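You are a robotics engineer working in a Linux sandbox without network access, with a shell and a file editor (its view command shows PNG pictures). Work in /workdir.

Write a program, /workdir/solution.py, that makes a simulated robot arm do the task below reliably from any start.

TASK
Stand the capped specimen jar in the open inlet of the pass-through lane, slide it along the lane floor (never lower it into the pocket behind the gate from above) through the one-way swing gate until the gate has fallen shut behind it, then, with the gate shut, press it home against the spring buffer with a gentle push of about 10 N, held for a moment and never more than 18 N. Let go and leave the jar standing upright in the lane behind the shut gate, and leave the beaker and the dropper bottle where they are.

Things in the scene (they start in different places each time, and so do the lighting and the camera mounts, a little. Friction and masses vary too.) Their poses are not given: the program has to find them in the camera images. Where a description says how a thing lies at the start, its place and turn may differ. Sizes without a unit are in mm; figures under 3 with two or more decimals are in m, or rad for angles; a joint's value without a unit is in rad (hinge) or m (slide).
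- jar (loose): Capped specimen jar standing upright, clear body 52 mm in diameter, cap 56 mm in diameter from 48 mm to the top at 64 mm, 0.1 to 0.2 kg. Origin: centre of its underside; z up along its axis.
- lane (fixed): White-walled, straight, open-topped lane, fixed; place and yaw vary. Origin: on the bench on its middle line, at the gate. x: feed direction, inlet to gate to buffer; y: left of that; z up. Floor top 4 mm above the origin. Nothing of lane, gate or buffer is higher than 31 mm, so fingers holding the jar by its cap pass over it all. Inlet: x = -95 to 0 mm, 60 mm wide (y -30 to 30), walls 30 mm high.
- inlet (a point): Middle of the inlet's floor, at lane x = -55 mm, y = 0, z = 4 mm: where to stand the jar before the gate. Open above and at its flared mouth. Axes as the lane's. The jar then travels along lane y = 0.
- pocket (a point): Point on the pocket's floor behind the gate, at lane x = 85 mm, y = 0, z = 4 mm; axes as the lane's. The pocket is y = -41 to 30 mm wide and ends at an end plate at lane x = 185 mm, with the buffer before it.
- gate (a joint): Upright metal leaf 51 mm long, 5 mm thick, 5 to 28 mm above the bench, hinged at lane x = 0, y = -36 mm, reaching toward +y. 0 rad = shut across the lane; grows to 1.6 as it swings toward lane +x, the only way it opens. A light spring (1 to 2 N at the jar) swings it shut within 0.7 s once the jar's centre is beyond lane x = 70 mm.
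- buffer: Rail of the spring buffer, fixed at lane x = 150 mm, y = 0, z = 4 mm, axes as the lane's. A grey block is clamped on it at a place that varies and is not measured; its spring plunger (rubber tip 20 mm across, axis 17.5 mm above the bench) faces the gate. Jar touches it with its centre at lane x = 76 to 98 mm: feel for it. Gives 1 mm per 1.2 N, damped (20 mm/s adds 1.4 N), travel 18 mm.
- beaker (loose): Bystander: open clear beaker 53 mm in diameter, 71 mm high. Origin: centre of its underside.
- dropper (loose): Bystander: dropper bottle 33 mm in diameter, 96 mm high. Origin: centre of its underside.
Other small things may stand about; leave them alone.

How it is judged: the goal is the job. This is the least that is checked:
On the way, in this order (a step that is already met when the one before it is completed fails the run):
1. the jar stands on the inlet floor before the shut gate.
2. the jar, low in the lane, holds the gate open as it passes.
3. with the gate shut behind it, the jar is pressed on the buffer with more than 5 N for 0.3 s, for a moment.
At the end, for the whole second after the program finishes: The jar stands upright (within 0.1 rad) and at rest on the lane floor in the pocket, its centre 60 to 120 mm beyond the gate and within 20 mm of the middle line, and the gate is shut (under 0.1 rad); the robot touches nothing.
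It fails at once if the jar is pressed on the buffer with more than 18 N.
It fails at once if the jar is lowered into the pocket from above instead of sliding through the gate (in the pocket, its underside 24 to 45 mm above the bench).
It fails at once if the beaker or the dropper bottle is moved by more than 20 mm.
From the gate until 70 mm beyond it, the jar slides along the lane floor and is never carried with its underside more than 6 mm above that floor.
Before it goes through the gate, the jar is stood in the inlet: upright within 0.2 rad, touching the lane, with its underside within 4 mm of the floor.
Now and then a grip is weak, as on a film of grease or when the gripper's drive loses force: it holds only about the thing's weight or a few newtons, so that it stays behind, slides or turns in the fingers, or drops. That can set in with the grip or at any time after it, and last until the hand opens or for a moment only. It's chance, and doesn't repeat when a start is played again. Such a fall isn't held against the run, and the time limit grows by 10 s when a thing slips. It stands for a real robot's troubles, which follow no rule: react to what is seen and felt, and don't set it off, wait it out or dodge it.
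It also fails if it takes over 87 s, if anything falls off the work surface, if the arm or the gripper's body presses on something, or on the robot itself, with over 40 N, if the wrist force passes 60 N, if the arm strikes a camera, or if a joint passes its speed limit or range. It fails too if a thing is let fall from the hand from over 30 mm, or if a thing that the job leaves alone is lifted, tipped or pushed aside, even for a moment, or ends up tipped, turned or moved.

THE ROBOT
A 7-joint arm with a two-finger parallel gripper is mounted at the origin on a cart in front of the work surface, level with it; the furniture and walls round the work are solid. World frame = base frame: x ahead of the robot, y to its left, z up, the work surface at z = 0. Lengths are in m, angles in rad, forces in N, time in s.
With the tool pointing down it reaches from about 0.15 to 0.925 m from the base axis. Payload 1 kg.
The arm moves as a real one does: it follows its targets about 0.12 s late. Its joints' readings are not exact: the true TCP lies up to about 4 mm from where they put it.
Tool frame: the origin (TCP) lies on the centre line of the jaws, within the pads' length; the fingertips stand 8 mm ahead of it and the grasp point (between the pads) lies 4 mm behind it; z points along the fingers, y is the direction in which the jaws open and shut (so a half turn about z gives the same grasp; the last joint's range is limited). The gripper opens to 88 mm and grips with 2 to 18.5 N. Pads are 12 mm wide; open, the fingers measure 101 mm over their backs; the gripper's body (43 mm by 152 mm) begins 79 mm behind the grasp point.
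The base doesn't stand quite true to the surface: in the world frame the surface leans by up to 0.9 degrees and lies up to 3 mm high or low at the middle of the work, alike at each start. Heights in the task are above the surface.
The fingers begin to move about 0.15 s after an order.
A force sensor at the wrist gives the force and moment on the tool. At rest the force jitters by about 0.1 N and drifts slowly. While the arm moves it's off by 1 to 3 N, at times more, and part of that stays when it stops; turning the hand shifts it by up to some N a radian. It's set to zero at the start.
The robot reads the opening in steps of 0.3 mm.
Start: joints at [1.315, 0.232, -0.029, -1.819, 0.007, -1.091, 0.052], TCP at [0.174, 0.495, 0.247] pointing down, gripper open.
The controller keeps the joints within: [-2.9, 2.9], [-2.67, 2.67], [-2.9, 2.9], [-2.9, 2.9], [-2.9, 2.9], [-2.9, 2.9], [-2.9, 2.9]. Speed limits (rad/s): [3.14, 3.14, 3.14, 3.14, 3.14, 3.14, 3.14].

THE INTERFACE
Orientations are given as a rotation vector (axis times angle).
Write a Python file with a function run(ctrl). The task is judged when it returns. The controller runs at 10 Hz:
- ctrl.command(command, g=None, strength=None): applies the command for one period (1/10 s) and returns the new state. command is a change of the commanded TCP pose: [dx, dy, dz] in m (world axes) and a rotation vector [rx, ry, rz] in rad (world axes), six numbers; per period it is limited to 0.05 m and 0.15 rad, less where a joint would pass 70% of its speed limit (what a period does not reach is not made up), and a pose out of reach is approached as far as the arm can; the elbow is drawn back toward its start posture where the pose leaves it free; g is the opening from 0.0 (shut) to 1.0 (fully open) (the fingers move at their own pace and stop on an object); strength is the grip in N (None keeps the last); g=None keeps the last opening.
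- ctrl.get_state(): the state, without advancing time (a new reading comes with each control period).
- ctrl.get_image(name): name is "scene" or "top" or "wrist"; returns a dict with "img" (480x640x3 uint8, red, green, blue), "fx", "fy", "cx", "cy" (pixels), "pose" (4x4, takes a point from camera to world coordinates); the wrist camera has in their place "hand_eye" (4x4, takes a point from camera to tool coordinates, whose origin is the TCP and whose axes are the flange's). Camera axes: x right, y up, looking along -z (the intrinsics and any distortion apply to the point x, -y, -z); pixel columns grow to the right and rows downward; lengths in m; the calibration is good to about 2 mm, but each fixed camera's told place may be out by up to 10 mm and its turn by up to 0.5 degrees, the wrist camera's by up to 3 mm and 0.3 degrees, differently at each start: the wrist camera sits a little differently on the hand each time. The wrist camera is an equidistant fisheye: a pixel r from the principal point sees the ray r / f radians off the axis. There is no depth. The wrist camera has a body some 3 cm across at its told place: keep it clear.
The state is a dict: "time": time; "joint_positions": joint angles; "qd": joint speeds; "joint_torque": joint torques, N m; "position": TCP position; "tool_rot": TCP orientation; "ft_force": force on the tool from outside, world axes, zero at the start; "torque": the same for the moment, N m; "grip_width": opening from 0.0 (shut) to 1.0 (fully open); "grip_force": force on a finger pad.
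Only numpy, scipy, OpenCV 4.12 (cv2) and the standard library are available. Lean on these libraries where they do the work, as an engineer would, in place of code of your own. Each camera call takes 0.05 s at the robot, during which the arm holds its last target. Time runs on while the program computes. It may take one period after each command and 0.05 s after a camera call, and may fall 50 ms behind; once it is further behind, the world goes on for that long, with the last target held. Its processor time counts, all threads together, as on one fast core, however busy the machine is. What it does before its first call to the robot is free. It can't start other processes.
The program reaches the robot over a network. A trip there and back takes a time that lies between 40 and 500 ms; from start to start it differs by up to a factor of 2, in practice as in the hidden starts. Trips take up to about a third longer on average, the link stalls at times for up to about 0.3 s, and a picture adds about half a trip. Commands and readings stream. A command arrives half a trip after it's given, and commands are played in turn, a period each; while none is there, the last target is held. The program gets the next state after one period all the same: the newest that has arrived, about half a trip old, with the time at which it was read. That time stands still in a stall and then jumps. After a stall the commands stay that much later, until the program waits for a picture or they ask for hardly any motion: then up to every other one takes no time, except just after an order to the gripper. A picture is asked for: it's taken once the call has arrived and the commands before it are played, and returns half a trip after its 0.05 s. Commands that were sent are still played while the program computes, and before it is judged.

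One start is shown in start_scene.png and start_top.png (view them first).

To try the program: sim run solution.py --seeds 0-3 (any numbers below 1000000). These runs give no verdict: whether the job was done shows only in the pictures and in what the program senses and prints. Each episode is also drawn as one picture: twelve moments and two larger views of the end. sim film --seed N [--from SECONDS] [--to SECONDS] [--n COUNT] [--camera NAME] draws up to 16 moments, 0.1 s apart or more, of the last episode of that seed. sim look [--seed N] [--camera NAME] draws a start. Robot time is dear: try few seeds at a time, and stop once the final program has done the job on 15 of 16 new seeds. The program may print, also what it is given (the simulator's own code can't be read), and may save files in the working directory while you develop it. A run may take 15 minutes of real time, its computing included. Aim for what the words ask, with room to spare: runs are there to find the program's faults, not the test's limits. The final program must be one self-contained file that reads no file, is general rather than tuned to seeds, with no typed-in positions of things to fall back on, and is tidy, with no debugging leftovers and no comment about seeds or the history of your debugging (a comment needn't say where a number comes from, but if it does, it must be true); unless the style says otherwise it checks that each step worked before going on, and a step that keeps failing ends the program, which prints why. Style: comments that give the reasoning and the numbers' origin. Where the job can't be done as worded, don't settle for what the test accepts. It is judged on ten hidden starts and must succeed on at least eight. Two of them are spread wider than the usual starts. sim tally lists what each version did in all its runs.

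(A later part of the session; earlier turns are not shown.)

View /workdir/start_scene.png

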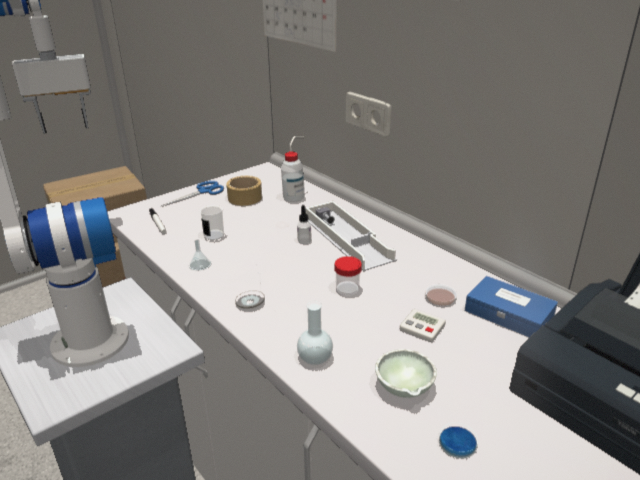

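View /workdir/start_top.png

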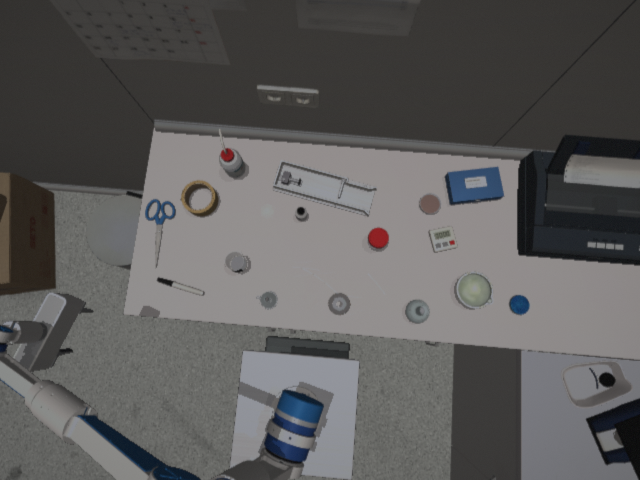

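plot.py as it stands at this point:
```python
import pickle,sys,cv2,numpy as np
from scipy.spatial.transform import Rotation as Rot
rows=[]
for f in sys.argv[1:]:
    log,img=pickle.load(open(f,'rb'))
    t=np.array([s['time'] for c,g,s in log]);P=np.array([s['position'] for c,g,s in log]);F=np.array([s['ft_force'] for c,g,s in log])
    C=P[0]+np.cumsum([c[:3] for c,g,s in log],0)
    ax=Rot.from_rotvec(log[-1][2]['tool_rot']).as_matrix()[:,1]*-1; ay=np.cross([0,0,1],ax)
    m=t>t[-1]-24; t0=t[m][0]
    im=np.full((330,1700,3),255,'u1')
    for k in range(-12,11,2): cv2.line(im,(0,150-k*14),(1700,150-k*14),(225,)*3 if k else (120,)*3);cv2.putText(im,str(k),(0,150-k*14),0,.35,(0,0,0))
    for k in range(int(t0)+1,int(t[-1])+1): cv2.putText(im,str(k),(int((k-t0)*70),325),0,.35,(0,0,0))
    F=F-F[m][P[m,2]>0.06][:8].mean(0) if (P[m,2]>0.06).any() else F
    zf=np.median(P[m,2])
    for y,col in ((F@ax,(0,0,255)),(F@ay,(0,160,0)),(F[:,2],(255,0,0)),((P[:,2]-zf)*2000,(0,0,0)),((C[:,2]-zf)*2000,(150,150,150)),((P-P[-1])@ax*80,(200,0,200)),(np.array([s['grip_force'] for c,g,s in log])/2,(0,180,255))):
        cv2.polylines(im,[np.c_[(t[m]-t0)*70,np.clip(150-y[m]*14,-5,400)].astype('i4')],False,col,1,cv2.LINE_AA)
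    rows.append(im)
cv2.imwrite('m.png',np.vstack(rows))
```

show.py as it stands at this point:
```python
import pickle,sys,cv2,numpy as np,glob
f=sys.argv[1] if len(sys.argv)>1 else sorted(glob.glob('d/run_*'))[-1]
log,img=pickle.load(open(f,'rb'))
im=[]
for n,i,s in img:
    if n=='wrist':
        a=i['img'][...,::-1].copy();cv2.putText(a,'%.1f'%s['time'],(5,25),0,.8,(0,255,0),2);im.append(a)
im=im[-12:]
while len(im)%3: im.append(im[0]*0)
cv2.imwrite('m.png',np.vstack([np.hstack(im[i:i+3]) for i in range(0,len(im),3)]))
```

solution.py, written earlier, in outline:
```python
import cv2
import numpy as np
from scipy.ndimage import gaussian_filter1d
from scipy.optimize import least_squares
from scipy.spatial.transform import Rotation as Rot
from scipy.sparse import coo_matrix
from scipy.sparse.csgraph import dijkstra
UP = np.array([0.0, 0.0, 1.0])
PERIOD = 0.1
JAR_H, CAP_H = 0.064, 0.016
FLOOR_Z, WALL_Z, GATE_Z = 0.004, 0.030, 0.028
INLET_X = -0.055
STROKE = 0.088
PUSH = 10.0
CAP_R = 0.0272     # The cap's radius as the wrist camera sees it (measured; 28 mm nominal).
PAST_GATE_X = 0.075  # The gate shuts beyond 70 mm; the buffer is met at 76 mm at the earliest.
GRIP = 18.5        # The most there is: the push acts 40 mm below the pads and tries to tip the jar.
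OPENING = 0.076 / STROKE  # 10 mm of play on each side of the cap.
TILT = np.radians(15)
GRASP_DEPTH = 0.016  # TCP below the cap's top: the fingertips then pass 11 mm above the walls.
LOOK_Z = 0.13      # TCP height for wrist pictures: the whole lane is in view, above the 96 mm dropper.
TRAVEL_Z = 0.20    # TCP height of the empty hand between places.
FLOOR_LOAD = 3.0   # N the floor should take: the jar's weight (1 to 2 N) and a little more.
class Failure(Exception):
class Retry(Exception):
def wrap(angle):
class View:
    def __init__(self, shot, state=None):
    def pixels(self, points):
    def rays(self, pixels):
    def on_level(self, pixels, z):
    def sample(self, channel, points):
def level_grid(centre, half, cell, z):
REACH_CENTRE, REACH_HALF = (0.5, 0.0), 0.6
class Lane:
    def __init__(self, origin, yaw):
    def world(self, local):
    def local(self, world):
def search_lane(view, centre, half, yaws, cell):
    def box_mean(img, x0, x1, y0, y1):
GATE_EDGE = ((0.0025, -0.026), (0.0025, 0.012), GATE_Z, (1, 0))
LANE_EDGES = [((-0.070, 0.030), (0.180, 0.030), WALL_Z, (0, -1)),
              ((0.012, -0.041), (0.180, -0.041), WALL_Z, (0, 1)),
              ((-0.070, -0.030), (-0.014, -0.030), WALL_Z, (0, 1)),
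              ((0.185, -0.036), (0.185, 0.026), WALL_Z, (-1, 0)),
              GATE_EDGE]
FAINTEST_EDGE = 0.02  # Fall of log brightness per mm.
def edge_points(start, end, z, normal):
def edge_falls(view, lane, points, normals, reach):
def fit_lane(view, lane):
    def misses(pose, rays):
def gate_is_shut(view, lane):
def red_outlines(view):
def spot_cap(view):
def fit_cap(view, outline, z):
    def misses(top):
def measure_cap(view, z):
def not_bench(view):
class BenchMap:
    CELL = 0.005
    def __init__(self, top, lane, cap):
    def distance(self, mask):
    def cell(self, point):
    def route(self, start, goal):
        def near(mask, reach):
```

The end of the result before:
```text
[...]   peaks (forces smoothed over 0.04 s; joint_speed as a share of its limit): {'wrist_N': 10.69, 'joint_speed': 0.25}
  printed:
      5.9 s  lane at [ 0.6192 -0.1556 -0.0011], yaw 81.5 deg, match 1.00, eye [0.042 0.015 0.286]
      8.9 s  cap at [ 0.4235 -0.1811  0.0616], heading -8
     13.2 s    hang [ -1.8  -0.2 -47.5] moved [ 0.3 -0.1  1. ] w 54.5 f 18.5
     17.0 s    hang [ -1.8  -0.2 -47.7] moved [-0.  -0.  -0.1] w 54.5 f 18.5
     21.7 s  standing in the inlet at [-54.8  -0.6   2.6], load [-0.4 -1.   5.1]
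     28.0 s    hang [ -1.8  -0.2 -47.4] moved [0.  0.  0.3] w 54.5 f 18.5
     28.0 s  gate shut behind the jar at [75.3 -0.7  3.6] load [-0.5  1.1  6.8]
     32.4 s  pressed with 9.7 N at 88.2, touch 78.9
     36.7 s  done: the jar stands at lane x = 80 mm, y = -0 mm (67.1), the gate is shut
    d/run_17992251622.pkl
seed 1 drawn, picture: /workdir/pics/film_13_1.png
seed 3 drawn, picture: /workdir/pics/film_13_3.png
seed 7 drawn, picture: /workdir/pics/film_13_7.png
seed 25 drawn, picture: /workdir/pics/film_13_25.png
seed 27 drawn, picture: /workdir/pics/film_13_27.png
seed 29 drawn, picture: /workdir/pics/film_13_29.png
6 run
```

```bash
cd /workdir; python3 plot.py d/run_17992250964.pkl d/run_17992250938.pkl d/run_17992250897.pkl d/run_17992251680.pkl; python3 show.py d/run_17992250897.pkl; mv m.png m2.png;  python3 plot.py d/run_17992250964.pkl d/run_17992250938.pkl d/run_17992250897.pkl d/run_17992251680.pkl
python3 -c "
import pickle,numpy as np
np.set_printoptions(precision=2,suppress=True)
for f,a,b in (('d/run_17992250938.pkl',13,18),('d/run_17992249426.pkl',11.5,14.5)):
  log,_=pickle.load(open(f,'rb'))
  for c,g,s in log:
    if a<s['time']<b: print('%.1f'%s['time'],(s['position']*1000).round(),s['ft_force'],'%.1f %.1f'%(s['grip_width']*88,s['grip_force']))
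"
```

View /workdir/m.png

View /workdir/m2.png

```text
13.4 [486.  56.  58.] [-0.05 -0.33 -1.78] 54.5 18.5
13.5 [486.  56.  58.] [-0.2  -0.45 -1.94] 54.5 18.5
13.6 [486.  56.  58.] [-0.21 -0.28 -1.93] 54.5 18.5
13.7 [486.  56.  58.] [-0.04 -0.3  -1.94] 54.5 18.5
13.8 [486.  56.  59.] [-0.12 -0.61 -1.73] 54.5 18.5
13.9 [486.  56.  61.] [-0.27 -0.68 -2.11] 54.5 18.5
14.0 [486.  56.  66.] [-0.43  0.05 -2.24] 54.5 18.5
14.1 [486.  56.  74.] [-1.21 -0.18 -1.58] 54.5 18.5
14.2 [486.  56.  83.] [-0.26 -0.23 -1.85] 54.5 18.5
14.3 [486.  56.  96.] [ 0.04  0.14 -1.99] 54.5 18.5
14.4 [486.  56. 109.] [ 0.17  0.05 -1.72] 54.5 18.5
14.5 [486.  56. 122.] [ 0.13  0.1  -1.63] 54.5 18.5
14.6 [485.  56. 140.] [ 0.18 -0.75 -1.65] 54.5 18.5
14.7 [482.  53. 153.] [ 0.13 -0.39 -1.93] 54.5 18.5
14.8 [476.  45. 161.] [-0.13  0.49 -1.35] 54.5 18.5
14.9 [467.  29. 163.] [-1.06 -0.4  -1.56] 54.5 18.5
15.0 [464.   9. 163.] [-0.22  0.28 -1.57] 54.5 18.5
15.1 [466. -13. 163.] [-0.98 -0.94 -1.63] 54.5 18.5
15.2 [476. -31. 164.] [0.21 0.47 0.01] 54.5 18.5
15.3 [490. -52. 164.] [-0.83 -1.05 -1.89] 54.5 18.5
15.4 [505. -71. 164.] [ 0.9   0.44 -1.6 ] 54.5 18.5
15.5 [519. -91. 164.] [ 0.12 -0.01 -2.01] 54.5 18.5
15.6 [ 529. -113.  164.] [ 0.44 -0.37 -1.91] 54.5 18.5
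15.7 [ 535. -135.  164.] [ 1.31  0.   -1.23] 54.5 18.5
15.8 [ 541. -160.  164.] [-0.29 -0.53 -2.57] 54.5 18.5
15.9 [ 552. -180.  164.] [-0.18 -0.86 -2.18] 54.5 18.5
16.0 [ 570. -195.  164.] [ 0.58 -1.71 -2.36] 54.5 18.5
16.1 [ 590. -203.  164.] [-1.69 -0.44 -3.16] 54.5 18.5
16.2 [ 609. -205.  164.] [-0.05 -0.66 -2.18] 54.5 18.5
16.3 [ 630. -206.  164.] [ 0.35 -0.3  -0.99] 54.5 18.5
16.4 [ 649. -205.  163.] [-0.31 -0.8  -1.22] 54.5 18.5
16.5 [ 662. -203.  159.] [ 0.13 -0.44 -1.67] 54.5 18.5
16.6 [ 669. -200.  147.] [ 0.25 -0.2  -1.28] 54.5 18.5
16.7 [ 672. -198.  134.] [-0.01 -0.73 -1.1 ] 54.5 18.5
16.8 [ 671. -198.  121.] [ 0.2  -0.23 -1.86] 54.5 18.5
16.9 [ 671. -198.  110.] [ 0.07  0.33 -2.51] 54.5 18.5
17.0 [ 671. -199.  102.] [ 0.19  0.06 -1.44] 54.5 18.5
17.1 [ 671. -199.   95.] [-0.09  0.04 -1.67] 54.5 18.5
17.2 [ 671. -199.   91.] [ 0.28 -0.05 -2.33] 54.5 18.5
17.3 [ 672. -199.   90.] [ 0.64 -0.06 -1.59] 54.5 17.5
17.4 [ 672. -199.   89.] [-0.02 -0.36 -1.76] 54.2 18.5
17.5 [ 672. -199.   89.] [ 0.03 -0.31 -1.78] 54.2 18.5
17.6 [ 672. -199.   88.] [ 0.02 -0.13 -1.76] 54.2 18.5
17.7 [ 671. -199.   88.] [ 0.2  -0.42 -1.77] 54.2 18.5
17.8 [ 671. -199.   88.] [ 0.23 -0.14 -1.76] 54.2 18.5
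17.9 [ 671. -199.   88.] [-0.11 -0.11 -1.8 ] 54.2 18.5
11.6 [518. 233.  51.] [-0.04  0.2  -0.06] 76.2 0.0
11.7 [518. 233.  50.] [0.08 0.23 0.01] 76.2 0.0
11.8 [518. 233.  50.] [-0.1   0.09  0.02] 76.2 0.0
11.9 [518. 233.  50.] [0.17 0.1  0.02] 76.2 0.0
12.0 [518. 233.  50.] [ 0.23  0.05 -0.16] 76.2 0.0
12.1 [518. 233.  50.] [ 0.23  0.14 -0.08] 76.2 0.0
12.2 [518. 233.  50.] [ 0.21  0.18 -0.02] 73.8 0.0
12.3 [518. 233.  50.] [0.07 0.02 0.13] 58.9 0.0
12.4 [518. 232.  50.] [0.14 0.45 0.03] 54.2 18.5
12.5 [518. 232.  50.] [ 0.41  0.41 -0.05] 54.2 18.5
12.6 [518. 232.  50.] [ 0.4   0.52 -0.25] 54.9 5.4
12.7 [518. 232.  50.] [ 0.4   0.37 -0.19] 54.9 5.2
12.8 [518. 232.  50.] [ 0.34  0.36 -0.21] 54.9 5.2
12.9 [518. 232.  50.] [0.59 0.33 0.09] 54.9 5.2
13.0 [517. 232.  50.] [ 0.67  0.39 -0.5 ] 54.9 5.2
13.1 [517. 232.  52.] [ 0.23 -0.4  -0.47] 54.9 5.2
13.2 [517. 232.  56.] [-0.25 -0.08  0.  ] 54.9 5.3
13.3 [518. 233.  58.] [-0.17  0.42  0.22] 54.5 5.2
13.4 [518. 233.  60.] [-0.07  0.12  0.17] 54.2 5.2
13.5 [518. 233.  60.] [-0.16  0.38  0.05] 54.2 5.2
14.2 [518. 233.  60.] [-0.08  0.43  0.05] 54.2 5.2
14.2 [518. 233.  60.] [0.02 0.42 0.1 ] 54.2 5.2
14.3 [518. 233.  60.] [-0.05  0.53  0.33] 54.2 5.2
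14.4 [518. 233.  60.] [0.01 0.42 0.14] 54.2 5.2
```

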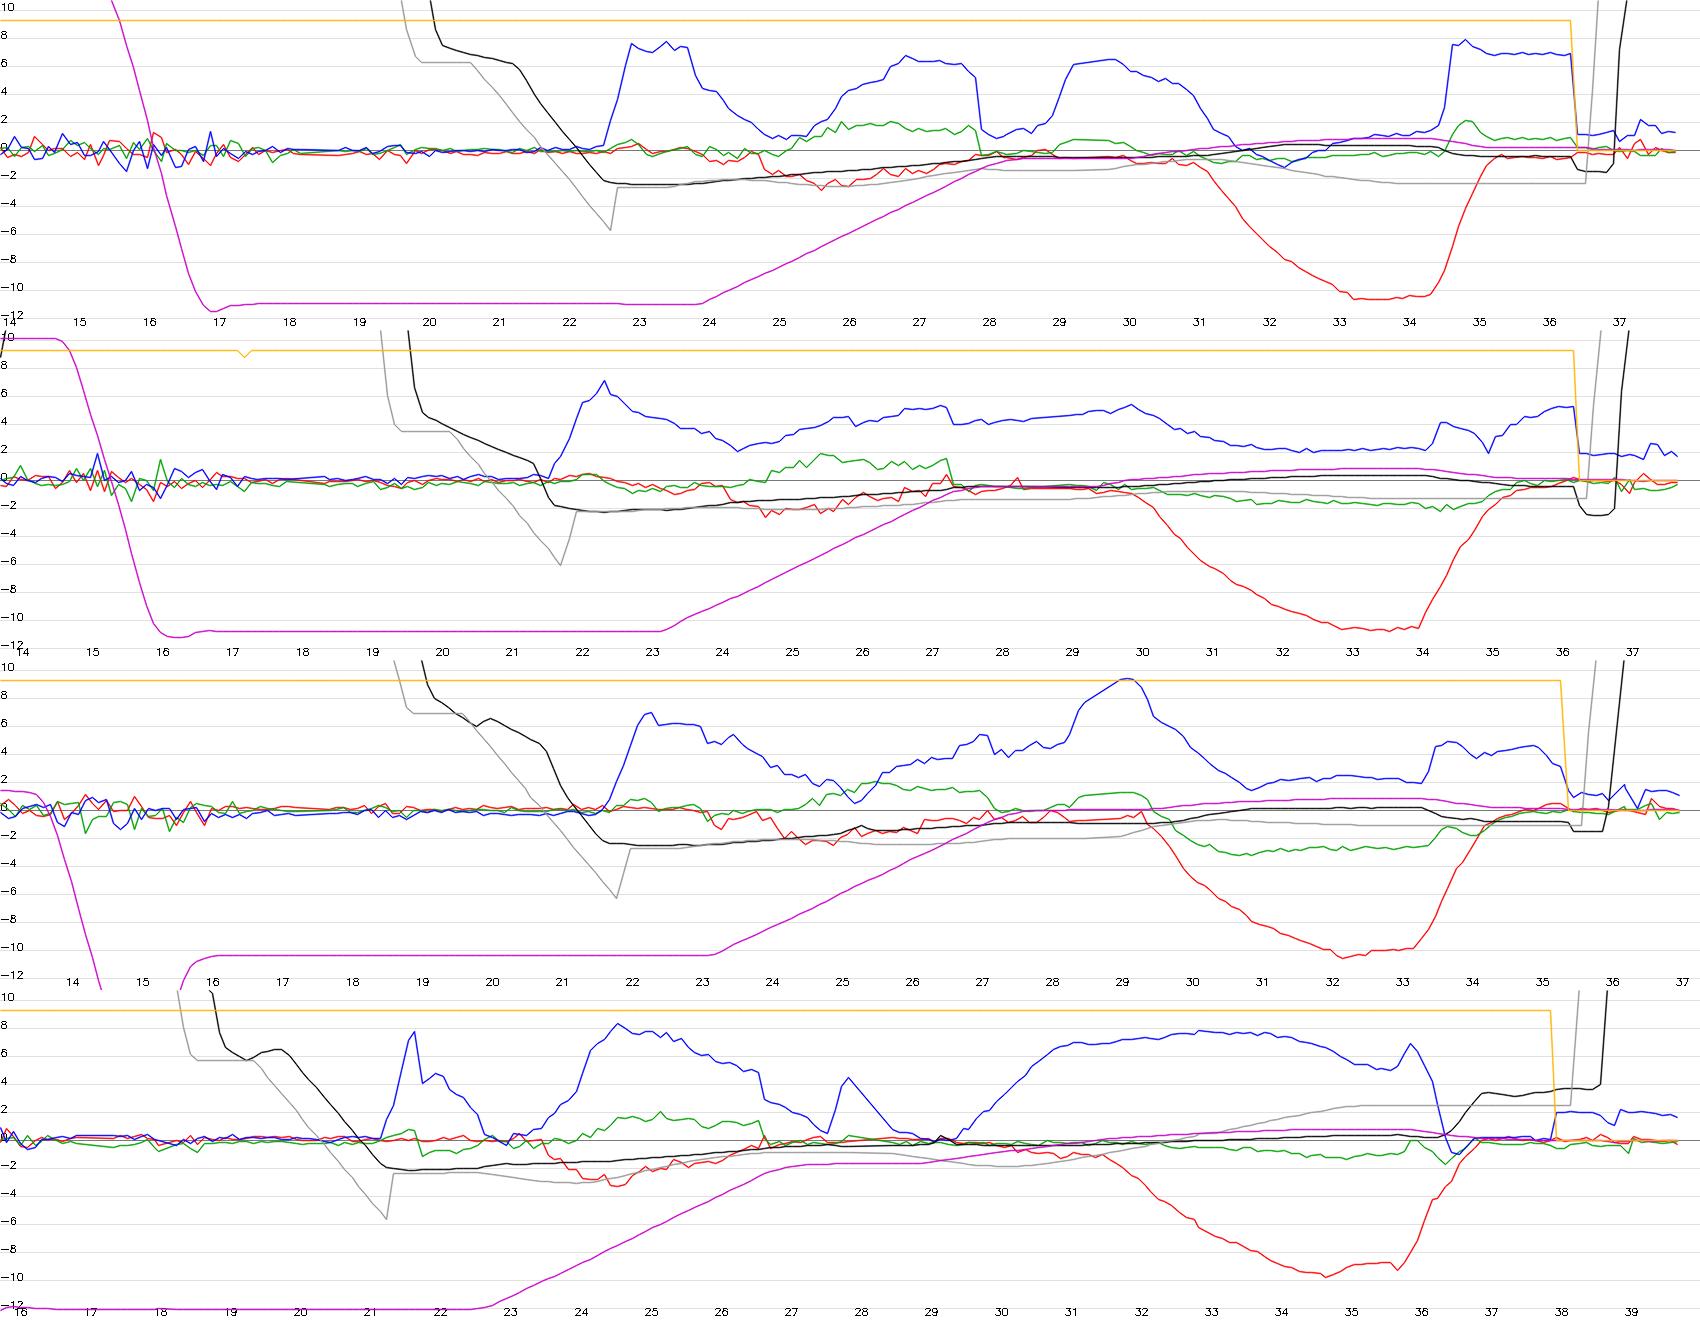

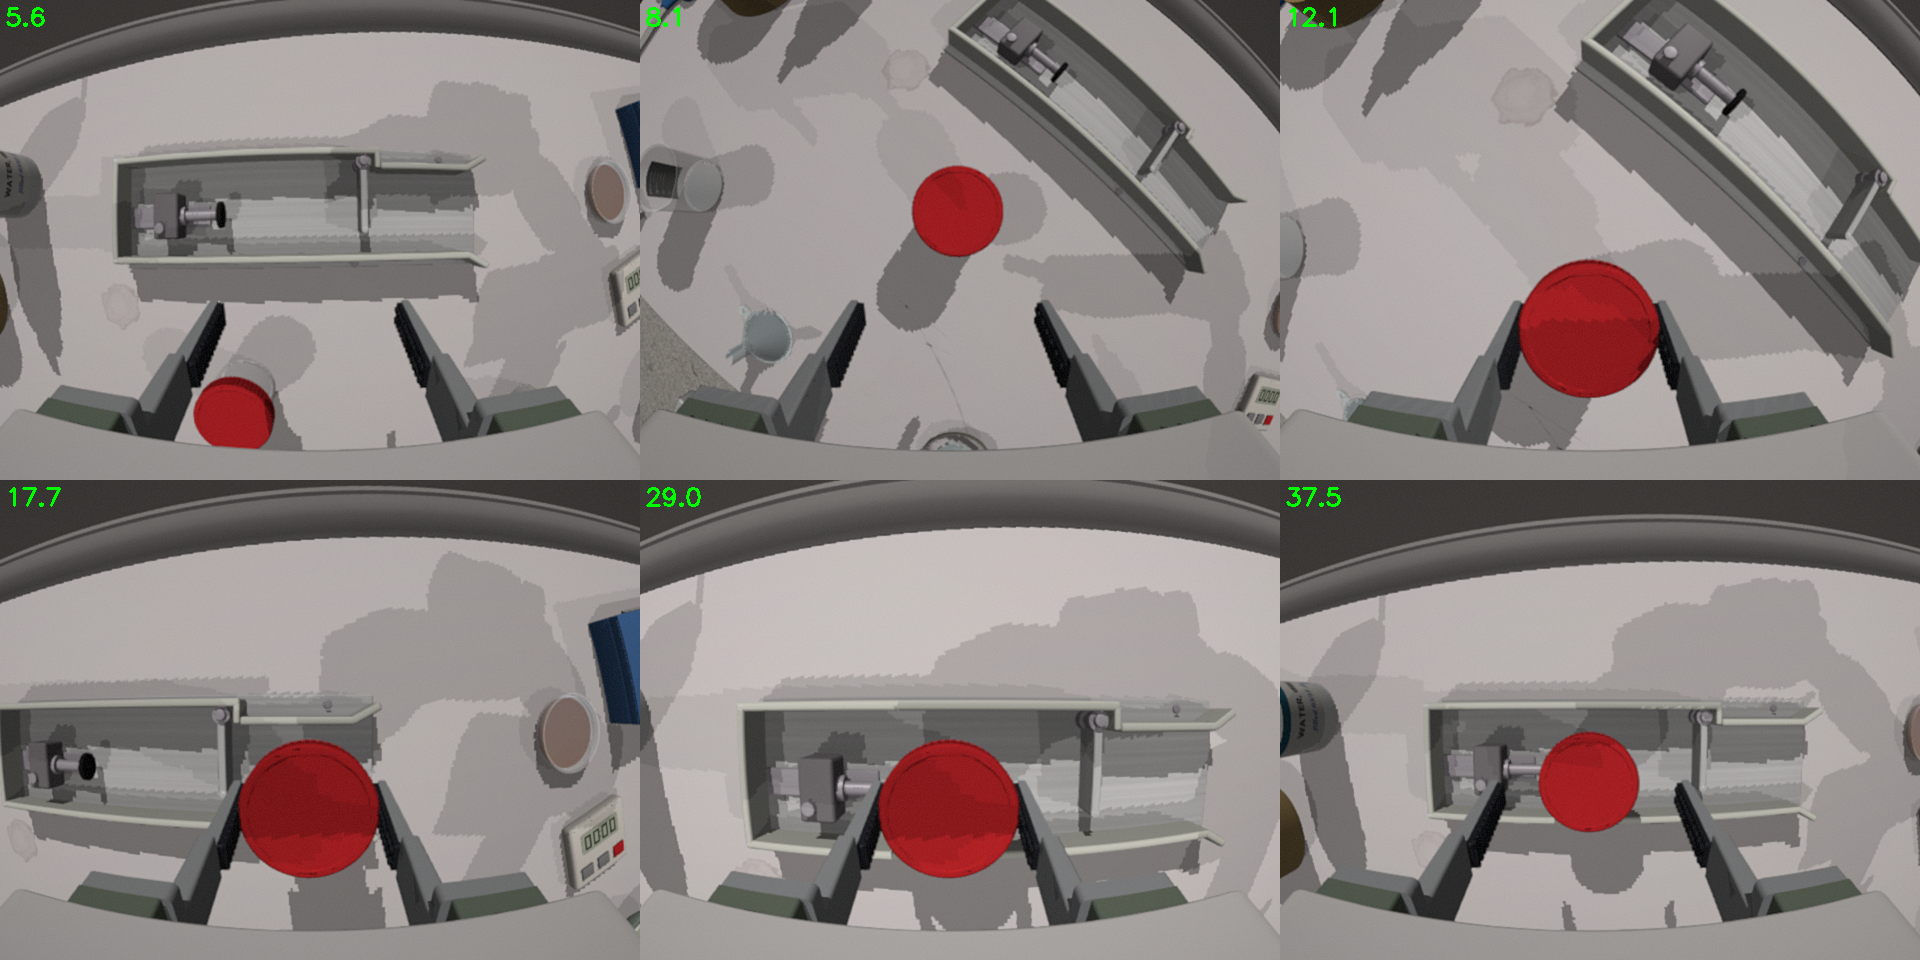

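```bash
cd /workdir; cat > t4.py <<'E'
from solution import *
import pickle,time
def things_on_bench(top, grid):
    logs = np.log(top.sample(top.rgb, grid) + 8.0)
    x, y = np.moveaxis(grid[..., :2] - REACH_CENTRE, 2, 0)
    terms = np.dstack([np.ones_like(x), x, y, x * x, x * y, y * y])
    middle = (np.abs(x) < 0.25) & (np.abs(y) < 0.45)
    plain = np.median(logs[middle], axis=0)
    for limit in (0.10, 0.05, 0.03):
        bare = middle & (np.abs(logs - plain).max(axis=2) < limit)
        plain = terms @ np.linalg.lstsq(terms[bare][::7], logs[bare][::7], rcond=None)[0]
    odd = (np.abs(cv2.blur(logs - plain,(2,2))).max(axis=2) > 0.06).astype(np.uint8)
    _, labels, stats, _ = cv2.connectedComponentsWithStats(cv2.morphologyEx(odd, cv2.MORPH_CLOSE, np.ones((5, 5), np.uint8)))
    return (labels > 0) & (stats[labels, cv2.CC_STAT_AREA] > 40)
o=pickle.load(open('d/p1.pkl','rb'));ims=[]
for i in range(36):
    sh=dict(o['top']);sh['img']=cv2.imread(f'looks/{i}.png')[...,::-1].copy();v=View(sh)
    g=level_grid(REACH_CENTRE,REACH_HALF,0.003,0.03);t=time.time();m=things_on_bench(v,g);t=time.time()-t
    im=v.sample(v.rgb,g)[...,::-1].copy(); im[m,1]*=0.6; im[m,0]+=70
    ims.append(np.rot90(np.clip(im*1.2,0,255).astype('u1')[::-1])[105:305,45:355])
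print(t)
cv2.imwrite('m.png',np.vstack([np.hstack(ims[i:i+6]) for i in range(0,36,6)]))
E
python3 t4.py
```

View /workdir/m.png

```text
0.06876993179321289
```

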